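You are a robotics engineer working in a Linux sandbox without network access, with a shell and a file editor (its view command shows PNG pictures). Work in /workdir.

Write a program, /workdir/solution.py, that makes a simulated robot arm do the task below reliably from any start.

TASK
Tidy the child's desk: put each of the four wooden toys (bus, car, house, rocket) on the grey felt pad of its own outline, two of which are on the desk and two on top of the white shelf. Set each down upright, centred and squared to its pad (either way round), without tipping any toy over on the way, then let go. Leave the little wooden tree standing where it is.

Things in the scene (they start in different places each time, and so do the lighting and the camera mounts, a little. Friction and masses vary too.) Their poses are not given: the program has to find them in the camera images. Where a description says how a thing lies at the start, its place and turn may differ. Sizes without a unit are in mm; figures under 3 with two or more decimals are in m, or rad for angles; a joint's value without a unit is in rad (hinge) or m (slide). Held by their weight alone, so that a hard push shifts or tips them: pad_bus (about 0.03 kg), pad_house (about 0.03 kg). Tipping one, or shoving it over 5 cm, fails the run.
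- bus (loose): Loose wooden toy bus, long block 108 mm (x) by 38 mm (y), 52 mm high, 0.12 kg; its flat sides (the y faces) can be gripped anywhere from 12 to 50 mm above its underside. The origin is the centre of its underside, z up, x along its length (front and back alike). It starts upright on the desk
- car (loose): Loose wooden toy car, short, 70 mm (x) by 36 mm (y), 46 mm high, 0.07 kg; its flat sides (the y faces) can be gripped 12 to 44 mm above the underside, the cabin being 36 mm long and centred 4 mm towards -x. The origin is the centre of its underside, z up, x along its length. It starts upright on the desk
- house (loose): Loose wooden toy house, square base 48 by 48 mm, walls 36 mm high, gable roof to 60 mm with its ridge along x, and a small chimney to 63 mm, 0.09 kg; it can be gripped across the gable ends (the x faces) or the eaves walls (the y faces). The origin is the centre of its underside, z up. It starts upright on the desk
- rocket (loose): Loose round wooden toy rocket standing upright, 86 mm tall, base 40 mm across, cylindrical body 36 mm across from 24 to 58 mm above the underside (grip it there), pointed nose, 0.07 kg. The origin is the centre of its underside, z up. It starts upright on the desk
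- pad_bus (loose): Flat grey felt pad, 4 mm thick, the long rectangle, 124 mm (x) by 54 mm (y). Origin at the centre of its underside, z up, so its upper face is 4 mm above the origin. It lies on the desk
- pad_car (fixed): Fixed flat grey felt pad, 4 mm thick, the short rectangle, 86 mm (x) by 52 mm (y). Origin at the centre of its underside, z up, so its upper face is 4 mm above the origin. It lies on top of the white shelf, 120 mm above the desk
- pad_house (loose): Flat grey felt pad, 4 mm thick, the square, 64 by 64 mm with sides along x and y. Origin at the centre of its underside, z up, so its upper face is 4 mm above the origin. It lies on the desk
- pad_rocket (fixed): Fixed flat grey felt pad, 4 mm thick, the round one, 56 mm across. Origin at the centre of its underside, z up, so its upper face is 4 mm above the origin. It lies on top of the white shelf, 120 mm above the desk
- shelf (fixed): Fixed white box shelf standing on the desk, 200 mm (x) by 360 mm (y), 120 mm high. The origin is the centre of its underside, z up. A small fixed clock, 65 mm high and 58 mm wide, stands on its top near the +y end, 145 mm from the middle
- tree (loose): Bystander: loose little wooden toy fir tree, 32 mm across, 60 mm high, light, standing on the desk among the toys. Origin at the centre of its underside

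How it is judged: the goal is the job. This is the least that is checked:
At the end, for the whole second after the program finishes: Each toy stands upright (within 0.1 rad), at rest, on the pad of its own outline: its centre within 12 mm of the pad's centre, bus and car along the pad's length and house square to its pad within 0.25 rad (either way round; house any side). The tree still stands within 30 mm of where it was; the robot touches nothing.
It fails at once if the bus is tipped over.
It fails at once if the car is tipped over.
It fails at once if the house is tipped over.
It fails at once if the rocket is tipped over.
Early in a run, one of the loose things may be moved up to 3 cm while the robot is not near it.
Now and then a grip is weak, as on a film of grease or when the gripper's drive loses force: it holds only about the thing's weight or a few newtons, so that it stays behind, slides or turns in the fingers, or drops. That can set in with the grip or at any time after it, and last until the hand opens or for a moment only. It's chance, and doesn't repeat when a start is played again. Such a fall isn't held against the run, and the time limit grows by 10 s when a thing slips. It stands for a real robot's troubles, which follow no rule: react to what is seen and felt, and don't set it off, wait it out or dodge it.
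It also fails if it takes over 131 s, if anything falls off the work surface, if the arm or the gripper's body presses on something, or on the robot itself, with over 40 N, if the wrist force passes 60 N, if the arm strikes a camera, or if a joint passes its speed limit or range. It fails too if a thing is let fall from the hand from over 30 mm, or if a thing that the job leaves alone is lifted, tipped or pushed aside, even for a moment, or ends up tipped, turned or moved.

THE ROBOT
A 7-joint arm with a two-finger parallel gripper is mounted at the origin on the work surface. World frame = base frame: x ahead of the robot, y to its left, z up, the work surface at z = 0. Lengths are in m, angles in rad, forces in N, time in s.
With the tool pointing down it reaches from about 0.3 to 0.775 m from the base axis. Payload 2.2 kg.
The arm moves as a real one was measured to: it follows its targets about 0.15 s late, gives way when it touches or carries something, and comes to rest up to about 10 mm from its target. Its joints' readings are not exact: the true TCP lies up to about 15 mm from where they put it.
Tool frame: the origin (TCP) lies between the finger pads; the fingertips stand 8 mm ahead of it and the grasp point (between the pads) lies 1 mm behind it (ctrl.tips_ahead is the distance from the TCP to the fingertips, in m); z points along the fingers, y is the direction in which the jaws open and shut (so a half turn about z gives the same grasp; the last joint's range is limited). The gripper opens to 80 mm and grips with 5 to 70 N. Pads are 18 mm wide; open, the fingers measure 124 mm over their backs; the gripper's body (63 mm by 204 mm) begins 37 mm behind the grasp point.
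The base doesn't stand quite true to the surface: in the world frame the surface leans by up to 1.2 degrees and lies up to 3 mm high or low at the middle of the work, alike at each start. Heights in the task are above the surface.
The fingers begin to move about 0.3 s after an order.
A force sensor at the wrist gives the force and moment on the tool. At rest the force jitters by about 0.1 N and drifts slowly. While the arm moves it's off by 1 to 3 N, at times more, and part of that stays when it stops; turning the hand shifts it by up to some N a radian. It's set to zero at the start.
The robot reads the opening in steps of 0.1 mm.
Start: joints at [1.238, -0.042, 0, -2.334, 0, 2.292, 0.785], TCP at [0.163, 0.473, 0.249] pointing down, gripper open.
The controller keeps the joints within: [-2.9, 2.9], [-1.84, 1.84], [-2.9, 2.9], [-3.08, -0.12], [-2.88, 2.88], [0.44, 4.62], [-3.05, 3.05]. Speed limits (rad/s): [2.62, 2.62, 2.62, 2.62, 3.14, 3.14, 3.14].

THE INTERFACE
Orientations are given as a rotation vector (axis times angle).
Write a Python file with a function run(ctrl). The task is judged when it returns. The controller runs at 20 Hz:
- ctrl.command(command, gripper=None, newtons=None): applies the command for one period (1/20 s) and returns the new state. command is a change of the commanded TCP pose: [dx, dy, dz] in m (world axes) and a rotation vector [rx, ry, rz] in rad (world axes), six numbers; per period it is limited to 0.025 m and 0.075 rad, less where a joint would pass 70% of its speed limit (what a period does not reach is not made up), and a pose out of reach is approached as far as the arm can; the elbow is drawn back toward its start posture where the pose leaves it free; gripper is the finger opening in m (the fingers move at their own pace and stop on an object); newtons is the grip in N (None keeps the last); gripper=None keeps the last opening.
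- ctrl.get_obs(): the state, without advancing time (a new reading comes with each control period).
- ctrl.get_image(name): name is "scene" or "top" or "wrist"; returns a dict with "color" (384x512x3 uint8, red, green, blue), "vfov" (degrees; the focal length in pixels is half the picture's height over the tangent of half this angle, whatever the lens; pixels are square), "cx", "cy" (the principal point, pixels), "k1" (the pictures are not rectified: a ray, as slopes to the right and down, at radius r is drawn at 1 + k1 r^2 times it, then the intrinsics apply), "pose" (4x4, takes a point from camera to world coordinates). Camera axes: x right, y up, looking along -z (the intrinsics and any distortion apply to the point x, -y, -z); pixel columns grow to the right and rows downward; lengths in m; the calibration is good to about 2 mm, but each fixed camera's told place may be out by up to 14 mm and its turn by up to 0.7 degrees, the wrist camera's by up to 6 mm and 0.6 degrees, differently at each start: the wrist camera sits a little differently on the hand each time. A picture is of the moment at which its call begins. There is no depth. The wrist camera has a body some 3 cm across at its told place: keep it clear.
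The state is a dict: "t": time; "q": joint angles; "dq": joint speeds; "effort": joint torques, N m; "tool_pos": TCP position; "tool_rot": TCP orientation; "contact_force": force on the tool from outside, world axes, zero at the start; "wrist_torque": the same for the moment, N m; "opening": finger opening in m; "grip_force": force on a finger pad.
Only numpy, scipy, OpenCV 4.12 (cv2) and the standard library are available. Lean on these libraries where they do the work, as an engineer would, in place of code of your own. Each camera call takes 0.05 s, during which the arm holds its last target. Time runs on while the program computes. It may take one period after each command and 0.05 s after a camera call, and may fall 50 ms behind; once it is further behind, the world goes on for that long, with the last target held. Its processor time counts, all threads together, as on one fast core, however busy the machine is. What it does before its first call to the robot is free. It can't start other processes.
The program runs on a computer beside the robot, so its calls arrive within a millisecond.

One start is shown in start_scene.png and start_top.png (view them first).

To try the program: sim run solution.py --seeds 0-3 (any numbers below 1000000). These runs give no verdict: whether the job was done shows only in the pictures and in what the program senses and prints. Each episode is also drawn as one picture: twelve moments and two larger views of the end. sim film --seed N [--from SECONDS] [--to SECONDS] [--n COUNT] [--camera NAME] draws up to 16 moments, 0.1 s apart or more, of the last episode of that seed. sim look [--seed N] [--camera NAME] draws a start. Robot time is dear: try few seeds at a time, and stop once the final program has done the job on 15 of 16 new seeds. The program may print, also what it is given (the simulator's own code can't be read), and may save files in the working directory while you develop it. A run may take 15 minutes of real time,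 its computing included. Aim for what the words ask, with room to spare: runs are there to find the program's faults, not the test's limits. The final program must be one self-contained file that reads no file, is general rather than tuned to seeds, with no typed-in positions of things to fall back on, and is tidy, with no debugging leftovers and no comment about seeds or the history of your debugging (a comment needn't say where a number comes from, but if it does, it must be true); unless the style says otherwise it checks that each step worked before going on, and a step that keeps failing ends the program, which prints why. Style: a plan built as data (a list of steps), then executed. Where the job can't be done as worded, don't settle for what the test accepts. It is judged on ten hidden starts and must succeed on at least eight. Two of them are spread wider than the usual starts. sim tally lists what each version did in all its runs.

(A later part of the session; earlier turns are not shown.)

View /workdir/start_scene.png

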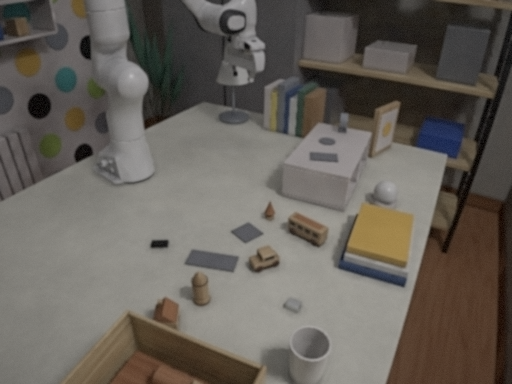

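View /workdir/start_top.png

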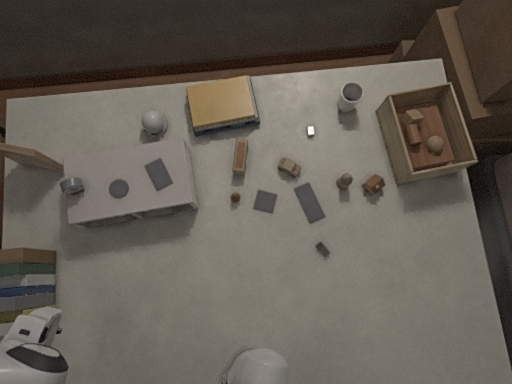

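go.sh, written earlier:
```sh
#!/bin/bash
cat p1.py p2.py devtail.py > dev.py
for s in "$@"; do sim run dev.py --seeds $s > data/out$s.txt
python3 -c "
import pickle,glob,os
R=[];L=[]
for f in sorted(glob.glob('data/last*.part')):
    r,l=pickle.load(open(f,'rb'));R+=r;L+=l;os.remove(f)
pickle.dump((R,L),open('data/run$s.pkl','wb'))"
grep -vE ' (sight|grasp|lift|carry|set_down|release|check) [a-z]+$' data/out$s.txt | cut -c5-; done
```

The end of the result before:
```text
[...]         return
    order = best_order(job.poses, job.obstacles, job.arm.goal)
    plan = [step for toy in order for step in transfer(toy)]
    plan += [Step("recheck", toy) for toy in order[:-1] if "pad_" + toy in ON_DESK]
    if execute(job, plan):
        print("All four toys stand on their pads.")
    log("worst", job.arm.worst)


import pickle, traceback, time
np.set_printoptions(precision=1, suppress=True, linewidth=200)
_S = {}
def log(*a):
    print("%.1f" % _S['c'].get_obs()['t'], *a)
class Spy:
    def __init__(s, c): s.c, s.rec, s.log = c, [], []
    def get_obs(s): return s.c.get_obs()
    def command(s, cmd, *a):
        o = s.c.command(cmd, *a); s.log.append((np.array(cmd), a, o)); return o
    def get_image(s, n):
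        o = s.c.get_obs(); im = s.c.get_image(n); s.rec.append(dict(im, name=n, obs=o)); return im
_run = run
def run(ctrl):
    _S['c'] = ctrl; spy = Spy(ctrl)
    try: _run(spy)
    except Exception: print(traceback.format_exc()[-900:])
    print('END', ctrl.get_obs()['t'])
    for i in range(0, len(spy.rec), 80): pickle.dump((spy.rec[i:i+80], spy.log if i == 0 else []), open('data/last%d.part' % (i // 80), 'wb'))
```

```bash
cd /workdir && ./go.sh 40 39 21
```

```text
seed 40: ran (78.67 s, 3.47 s of it while the program computed)
peaks (forces smoothed over 0.04 s; joint_speed as a share of its limit): {'wrist_N': 4.53, 'joint_speed': 0.65}
8.8   merits {'shelf': 0.99, 'pad_car': 1.02, 'pad_rocket': 1.04, 'bus': 0.84, 'house': 0.81, 'car': 0.61, 'rocket': 0.94, 'tree': 0.88, 'pad_bus': 0.85, 'pad_house': 0.98}
25 s: the bus stands 1.3 mm and 0.01 rad off its pad's middle
40 s: the house stands 1.9 mm and 0.05 rad off its pad's middle
57 s: the car stands 2.7 mm and 0.01 rad off its pad's middle
73 s: the rocket stands 1.3 mm and 0.00 rad off its pad's middle
76 s: the bus stands 1.1 mm and 0.01 rad off its pad's middle
77 s: the house stands 1.2 mm and 0.03 rad off its pad's middle
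All four toys stand on their pads.
77.3 worst (25, 65.1)
seed 40 drawn, picture: /workdir/pics/film_21_40.png
seed 39: ran (75.68 s, 3.23 s of it while the program computed)
peaks (forces smoothed over 0.04 s; joint_speed as a share of its limit): {'wrist_N': 5.63, 'joint_speed': 0.63}
8.6   merits {'shelf': 0.99, 'pad_car': 1.03, 'pad_rocket': 0.85, 'bus': 0.77, 'house': 0.88, 'car': 0.89, 'rocket': 0.92, 'tree': 0.98, 'pad_bus': 0.95, 'pad_house': 1.02}
23 s: the bus stands 1.0 mm and 0.01 rad off its pad's middle
39 s: the house stands 0.6 mm and 0.00 rad off its pad's middle
54 s: the rocket stands 3.0 mm and 0.00 rad off its pad's middle
70 s: the car stands 3.1 mm and 0.02 rad off its pad's middle
73 s: the bus stands 0.7 mm and 0.00 rad off its pad's middle
74 s: the house stands 2.9 mm and 0.01 rad off its pad's middle
All four toys stand on their pads.
74.3 worst (31, 31.4)
seed 39 drawn, picture: /workdir/pics/film_22_39.png
seed 21: ran (88.77 s, 3.22 s of it while the program computed)
peaks (forces smoothed over 0.04 s; joint_speed as a share of its limit): {'wrist_N': 4.86, 'joint_speed': 0.57}
9.3   merits {'shelf': 0.9, 'pad_car': 1.02, 'pad_rocket': 1.03, 'bus': 0.78, 'house': 0.95, 'car': 0.9, 'rocket': 0.89, 'tree': 0.96, 'pad_bus': 0.95, 'pad_house': 0.79}
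26 s: the house stands 1.7 mm and 0.03 rad off its pad's middle
40 s: the bus stands 0.8 mm and 0.01 rad off its pad's middle
47 s: carry failed: the grip on the car went weak
47.3   found in hand 0.89 [ -1.3   0.1   2.1   1.  -39.4  -5.8]
67 s: the car stands 0.4 mm and 0.00 rad off its pad's middle
83 s: the rocket stands 1.1 mm and 0.00 rad off its pad's middle
85 s: the house stands 4.6 mm and 0.01 rad off its pad's middle
87 s: the bus stands 2.0 mm and 0.00 rad off its pad's middle
All four toys stand on their pads.
87.4 worst (32, 83.6)
seed 21 drawn, picture: /workdir/pics/film_23_21.png
```

View /workdir/pics/film_21_40.png

```bash
cd /workdir && grep -E "plan|placing|touched|gripped|at grasp" data/out40.txt data/out21.txt | cut -c1-200; sim tally
```

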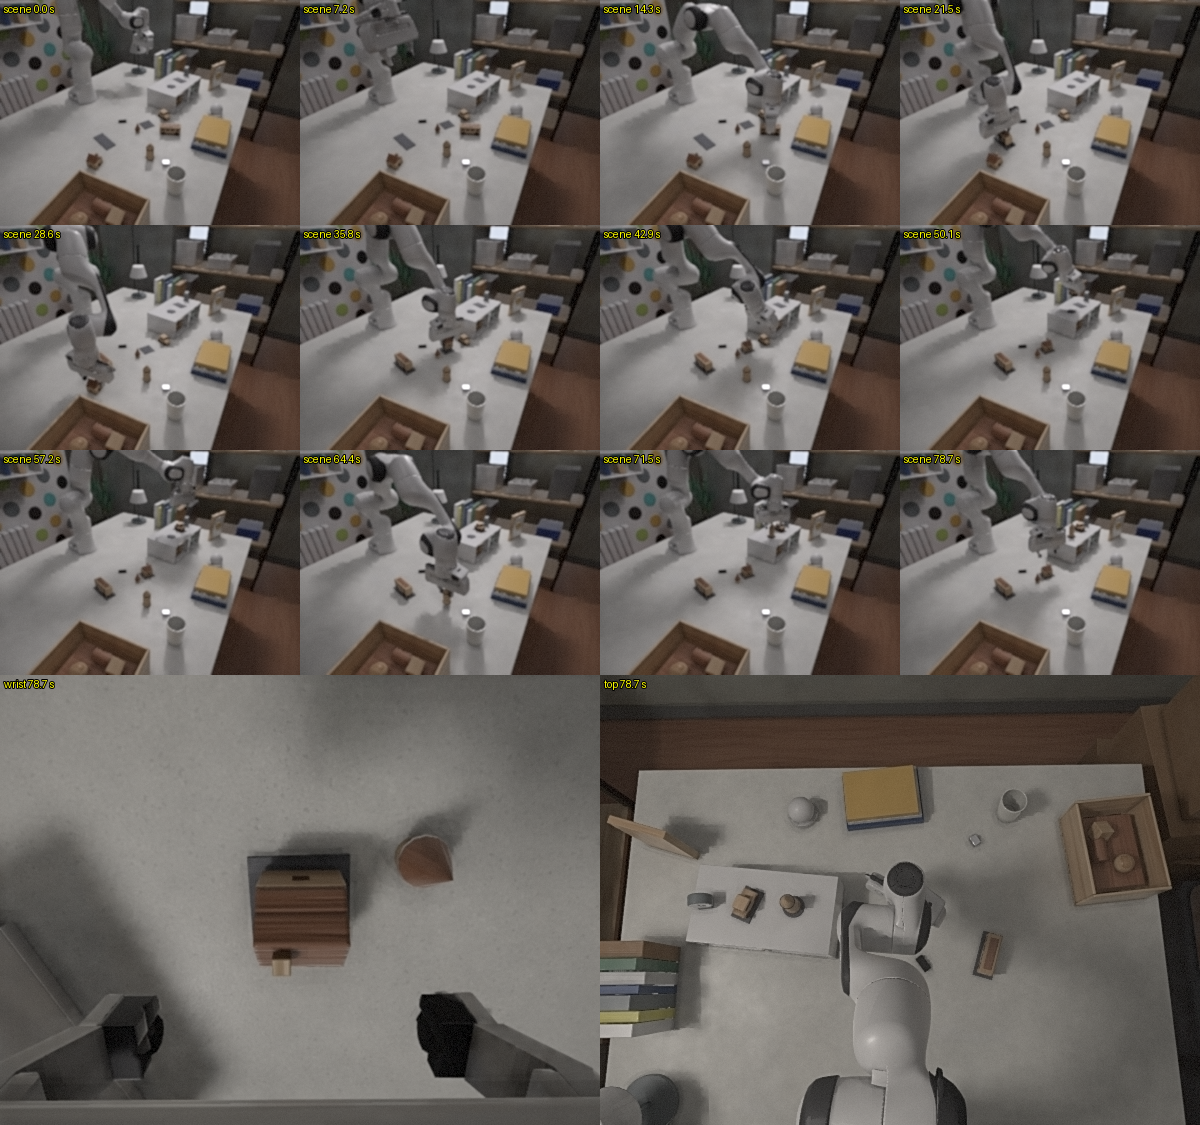

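```text
data/out40.txt:    9.3   plan bus 0.1 spin 0 [ 0. 31.  0.] [(0.0, 0.0, 0.068, 0.031), (0.1, 0.0, 0.068, 0.038)]
data/out40.txt:    11.5   plan bus 0.1 spin 0 [ 0. 31.  0.] [(0.0, 0.0, 0.068, 0.031), (0.1, 0.0, 0.068, 0.038)]
data/out40.txt:    14.8   at grasp [ -0.3   0.2  -0.7  -0.1 -11.9   0.2]
data/out40.txt:    15.6   gripped 0.89 [ 0.4  1.2 -1.4 -5.6  0.9  1.3] 0.0378 34.9 [-0.3 -0.1  0.3]
data/out40.txt:    16.5   placing 0.0 0.0 0.068 0.037 True
data/out40.txt:    19.4   placing 0.0 0.0 0.068 0.039 True
data/out40.txt:    22.2   touched True [-0.4  0.8  1.2  2.  -5.  -4.8] [-0.7  0.2  3.4]
data/out40.txt:    25.1   plan house 1.4 spin -1.57 [ 0. 32.  0.] [(0.5, 0.0, 0.078, 0.058), (0.8, 0.0, 0.078, 0.013)]
data/out40.txt:    26.7   plan house 0.9 spin -1.57 [ 0. 32.  0.] [(0.0, 0.0, 0.078, 0.059), (0.9, 0.0, 0.078, 0.013)]
data/out40.txt:    29.5   at grasp [ -0.8   0.8  -0.8  -0.4   0.8 -11.4]
data/out40.txt:    30.3   gripped 0.99 [-0.4 -0.3 -0.6 -5.1  8.8 -2.9] 0.0478 34.9 [-0.2 -0.2  0.9]
data/out40.txt:    31.3   placing 0.8 0.0 0.078 0.013 True
data/out40.txt:    34.2   placing 0.4 0.0 0.078 0.016 True
data/out40.txt:    37.3   touched True [-1.1 -0.  -0.1 -1.5 -3.2 -4. ] [-1.5 -0.3  4. ]
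data/out40.txt:    40.5   plan car 35.4 spin -1.57 [   0.   19. -450.] [(13.2, 0.0, 0.08, 0.004), (0.7, 0.0, 0.08, 0.016)]
data/out40.txt:    42.9   plan car 22.8 spin 1.57 [   0.   19. -450.] [(0.7, 0.0, 0.08, 0.013), (0.7, 0.0, 0.08, 0.016)]
data/out40.txt:    46.1   at grasp [-1.4 -0.6  0.5 -5.1  1.6  5.4]
data/out40.txt:    46.7   gripped 0.83 [ -1.1   1.8   2.9  -1.5 -10.7   0.7] 0.0698 35.0 [-0.3 -0.6 -0.1]
data/out40.txt:    47.6   placing 2.4 0.0 0.08 0.018 True
data/out40.txt:    50.2   placing 2.7 0.0 0.08 0.015 True
data/out40.txt:    53.3   touched True [-0.7  0.2  1.  -0.5 -4.3 -1.5] [-1.1 -0.9  3.4]
data/out40.txt:    57.5   plan rocket 0.1 spin 1.57 [ 0. 54.  0.] [(0.1, 0.0, 0.066, 0.055), (0.0, 0.0, 0.066, 0.044)]
data/out40.txt:    60.1   plan rocket 0.0 spin 1.57 [ 0. 54.  0.] [(0.0, 0.0, 0.066, 0.056), (0.0, 0.0, 0.066, 0.045)]
data/out40.txt:    62.5   at grasp [ -0.6   0.3  -1.7   1.4   5.7 -10.7]
data/out40.txt:    63.4   gripped 0.85 [ 0.6  0.4  1.1 -1.5 -7.1 -1.1] 0.035 35.0 [-0.4 -0.2  0.3]
data/out40.txt:    64.3   placing 0.0 0.0 0.066 0.047 True
data/out40.txt:    67.2   placing 0.0 0.0 0.066 0.049 True
data/out40.txt:    70.1   touched True [ 0.9  0.5  0.4 -0.2 -0.5 -4.9] [-1.  -0.8  2.6]
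data/out21.txt:    9.9   plan house 1.2 spin -1.57 [ 0. 32.  0.] [(0.0, 0.0, 0.078, 0.053), (1.2, 0.0, 0.078, 0.029)]
data/out21.txt:    11.8   plan house 1.2 spin -1.57 [ 0. 32.  0.] [(0.0, 0.0, 0.078, 0.058), (1.2, 0.0, 0.078, 0.029)]
data/out21.txt:    14.7   at grasp [-1.1  0.9 -0.7  0.1 -1.2 -0.2]
data/out21.txt:    15.5   gripped 1.0 [  0.2   1.5  -1.3  -8.6 -11.   -4. ] 0.0478 34.9 [-0.2 -0.   1. ]
data/out21.txt:    16.4   placing 0.0 0.0 0.078 0.028 True
data/out21.txt:    20.8   placing 0.0 0.0 0.078 0.033 True
data/out21.txt:    23.4   touched True [ 1.2 -0.   1.8 -3.7 -5.5  3.2] [-1.1 -0.2  4.6]
data/out21.txt:    26.5   plan bus 0.5 spin 0 [ 0. 31.  0.] [(0.1, 0.0, 0.068, 0.048), (0.4, 0.0, 0.068, 0.062)]
data/out21.txt:    29.0   plan bus 0.4 spin 0 [ 0. 31.  0.] [(0.0, 0.0, 0.068, 0.049), (0.4, 0.0, 0.068, 0.062)]
data/out21.txt:    31.4   at grasp [-0.3  0.2 -1.6 -1.1 -6.8 -2.6]
data/out21.txt:    32.2   gripped 0.74 [ 0.4  0.3 -1.9  3.3  6.7 -5.3] 0.0378 35.0 [-0.4  0.   0.1]
data/out21.txt:    33.1   placing 0.0 0.0 0.068 0.061 True
data/out21.txt:    34.8   placing 0.0 0.0 0.068 0.061 True
data/out21.txt:    37.4   touched True [ 0.6 -0.1  1.5 -1.5 -0.1 -5.6] [-0.9  0.4  1.8]
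data/out21.txt:    40.3   plan car 4.2 spin 3.14 [ 0. 38.  0.] [(1.6, 0.0, 0.066, 0.014), (1.1, 0.0, 0.066, 0.016)]
data/out21.txt:    42.7   plan car 2.6 spin 3.14 [ 0. 38.  0.] [(0.0, 0.0, 0.066, 0.021), (1.1, 0.0, 0.066, 0.016)]
data/out21.txt:    45.2   at grasp [ 0.4 -0.4 -1.4  1.3  0.6 -2.6]
data/out21.txt:    46.0   gripped 0.97 [  0.6  -0.7  -0.6   0.2 -14.1   6.6] 0.0357 35.0 [-0.1 -0.3  0.2]
data/out21.txt:    47.0   placing 0.5 0.0 0.066 0.015 True
data/out21.txt:    49.7   touched True [ 0.9 -0.3  1.4  1.  -2.1  0.2] [-0.3  0.2  3.7]
data/out21.txt:    51.8   plan car 2.6 spin 3.14 [ 0. 38.  0.] [(0.0, 0.0, 0.066, 0.021), (1.1, 0.0, 0.066, 0.016)]
data/out21.txt:    52.5   plan car 2.6 spin 3.14 [ 0. 38.  0.] [(0.0, 0.0, 0.066, 0.02), (1.1, 0.0, 0.066, 0.016)]
data/out21.txt:    55.9   at grasp [ 0.6 -0.6 -0.1  3.9  3.1  3.7]
data/out21.txt:    56.7   gripped 0.91 [ 1.3 -0.3 -1.2  0.9  6.1 -1.1] 0.0358 35.0 [-0.  -0.2 -0.1]
data/out21.txt:    57.7   placing 0.5 0.0 0.066 0.015 True
data/out21.txt:    61.2   placing 2.9 0.0 0.066 0.009 True
data/out21.txt:    64.3   touched True [ 0.8  0.4  3.9  0.2 -0.4  0.5] [-0.7 -0.3  2.6]
data/out21.txt:    67.1   plan rocket 7.2 spin 1.18 [   0.   54. -450.] [(1.7, 0.0, 0.066, 0.011), (0.1, 0.0, 0.066, 0.126)]
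data/out21.txt:    69.7   plan rocket 4.0 spin 1.18 [   0.   54. -250.] [(0.9, 0.0, 0.066, 0.011), (0.1, 0.0, 0.066, 0.134)]
data/out21.txt:    72.7   at grasp [-1.5 -0.2 -1.   1.3  1.1  0.5]
data/out21.txt:    73.6   gripped 0.82 [  0.4   2.5   0.4  -6.1 -14.9  -0.4] 0.0349 35.0 [ 0.5 -0.3 -0.1]
data/out21.txt:    74.5   placing 0.0 0.0 0.066 0.135 True
data/out21.txt:    76.7   placing 0.0 0.0 0.066 0.129 True
data/out21.txt:    79.8   touched True [-1.1  0.2  1.7  0.8 -2.1 -0.6] [-1.1 -0.2  4. ]
version 1, probe.py: 1 runs, on seeds 1; peak wrist force 2 N, highest fall 0 mm, largest shift of a thing to be left alone 0 mm
version 2, probe2.py: 1 runs, on seeds 1; peak wrist force 2 N, highest fall 0 mm, largest shift of a thing to be left alone 0 mm
version 3, probe3.py: 6 runs, on seeds 12,19,21-22,25,30; peak wrist force 2 N, highest fall 0 mm, largest shift of a thing to be left alone 0 mm
version 4, dev.py: 1 runs, on seeds 20; peak wrist force 3 N, highest fall 0 mm, largest shift of a thing to be left alone 0 mm
version 5, dev.py: 1 runs, on seeds 12; peak wrist force 4 N, highest fall 0 mm, largest shift of a thing to be left alone 0 mm
version 6, dev.py: 3 runs, on seeds 11,22,30; peak wrist force 5 N, highest fall 0 mm, largest shift of a thing to be left alone 0 mm
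version 7, dev.py: 3 runs, on seeds 10,27,30; peak wrist force 9 N, highest fall 0 mm, largest shift of a thing to be left alone 0 mm
version 8, dev.py: 4 runs, on seeds 21,39-40,49; peak wrist force 12 N, highest fall 6 mm, largest shift of a thing to be left alone 0 mm
version 9, dev.py: 3 runs, on seeds 21,39-40; peak wrist force 6 N, highest fall 0 mm, largest shift of a thing to be left alone 0 mm
The program as it stands hasn't run.
```

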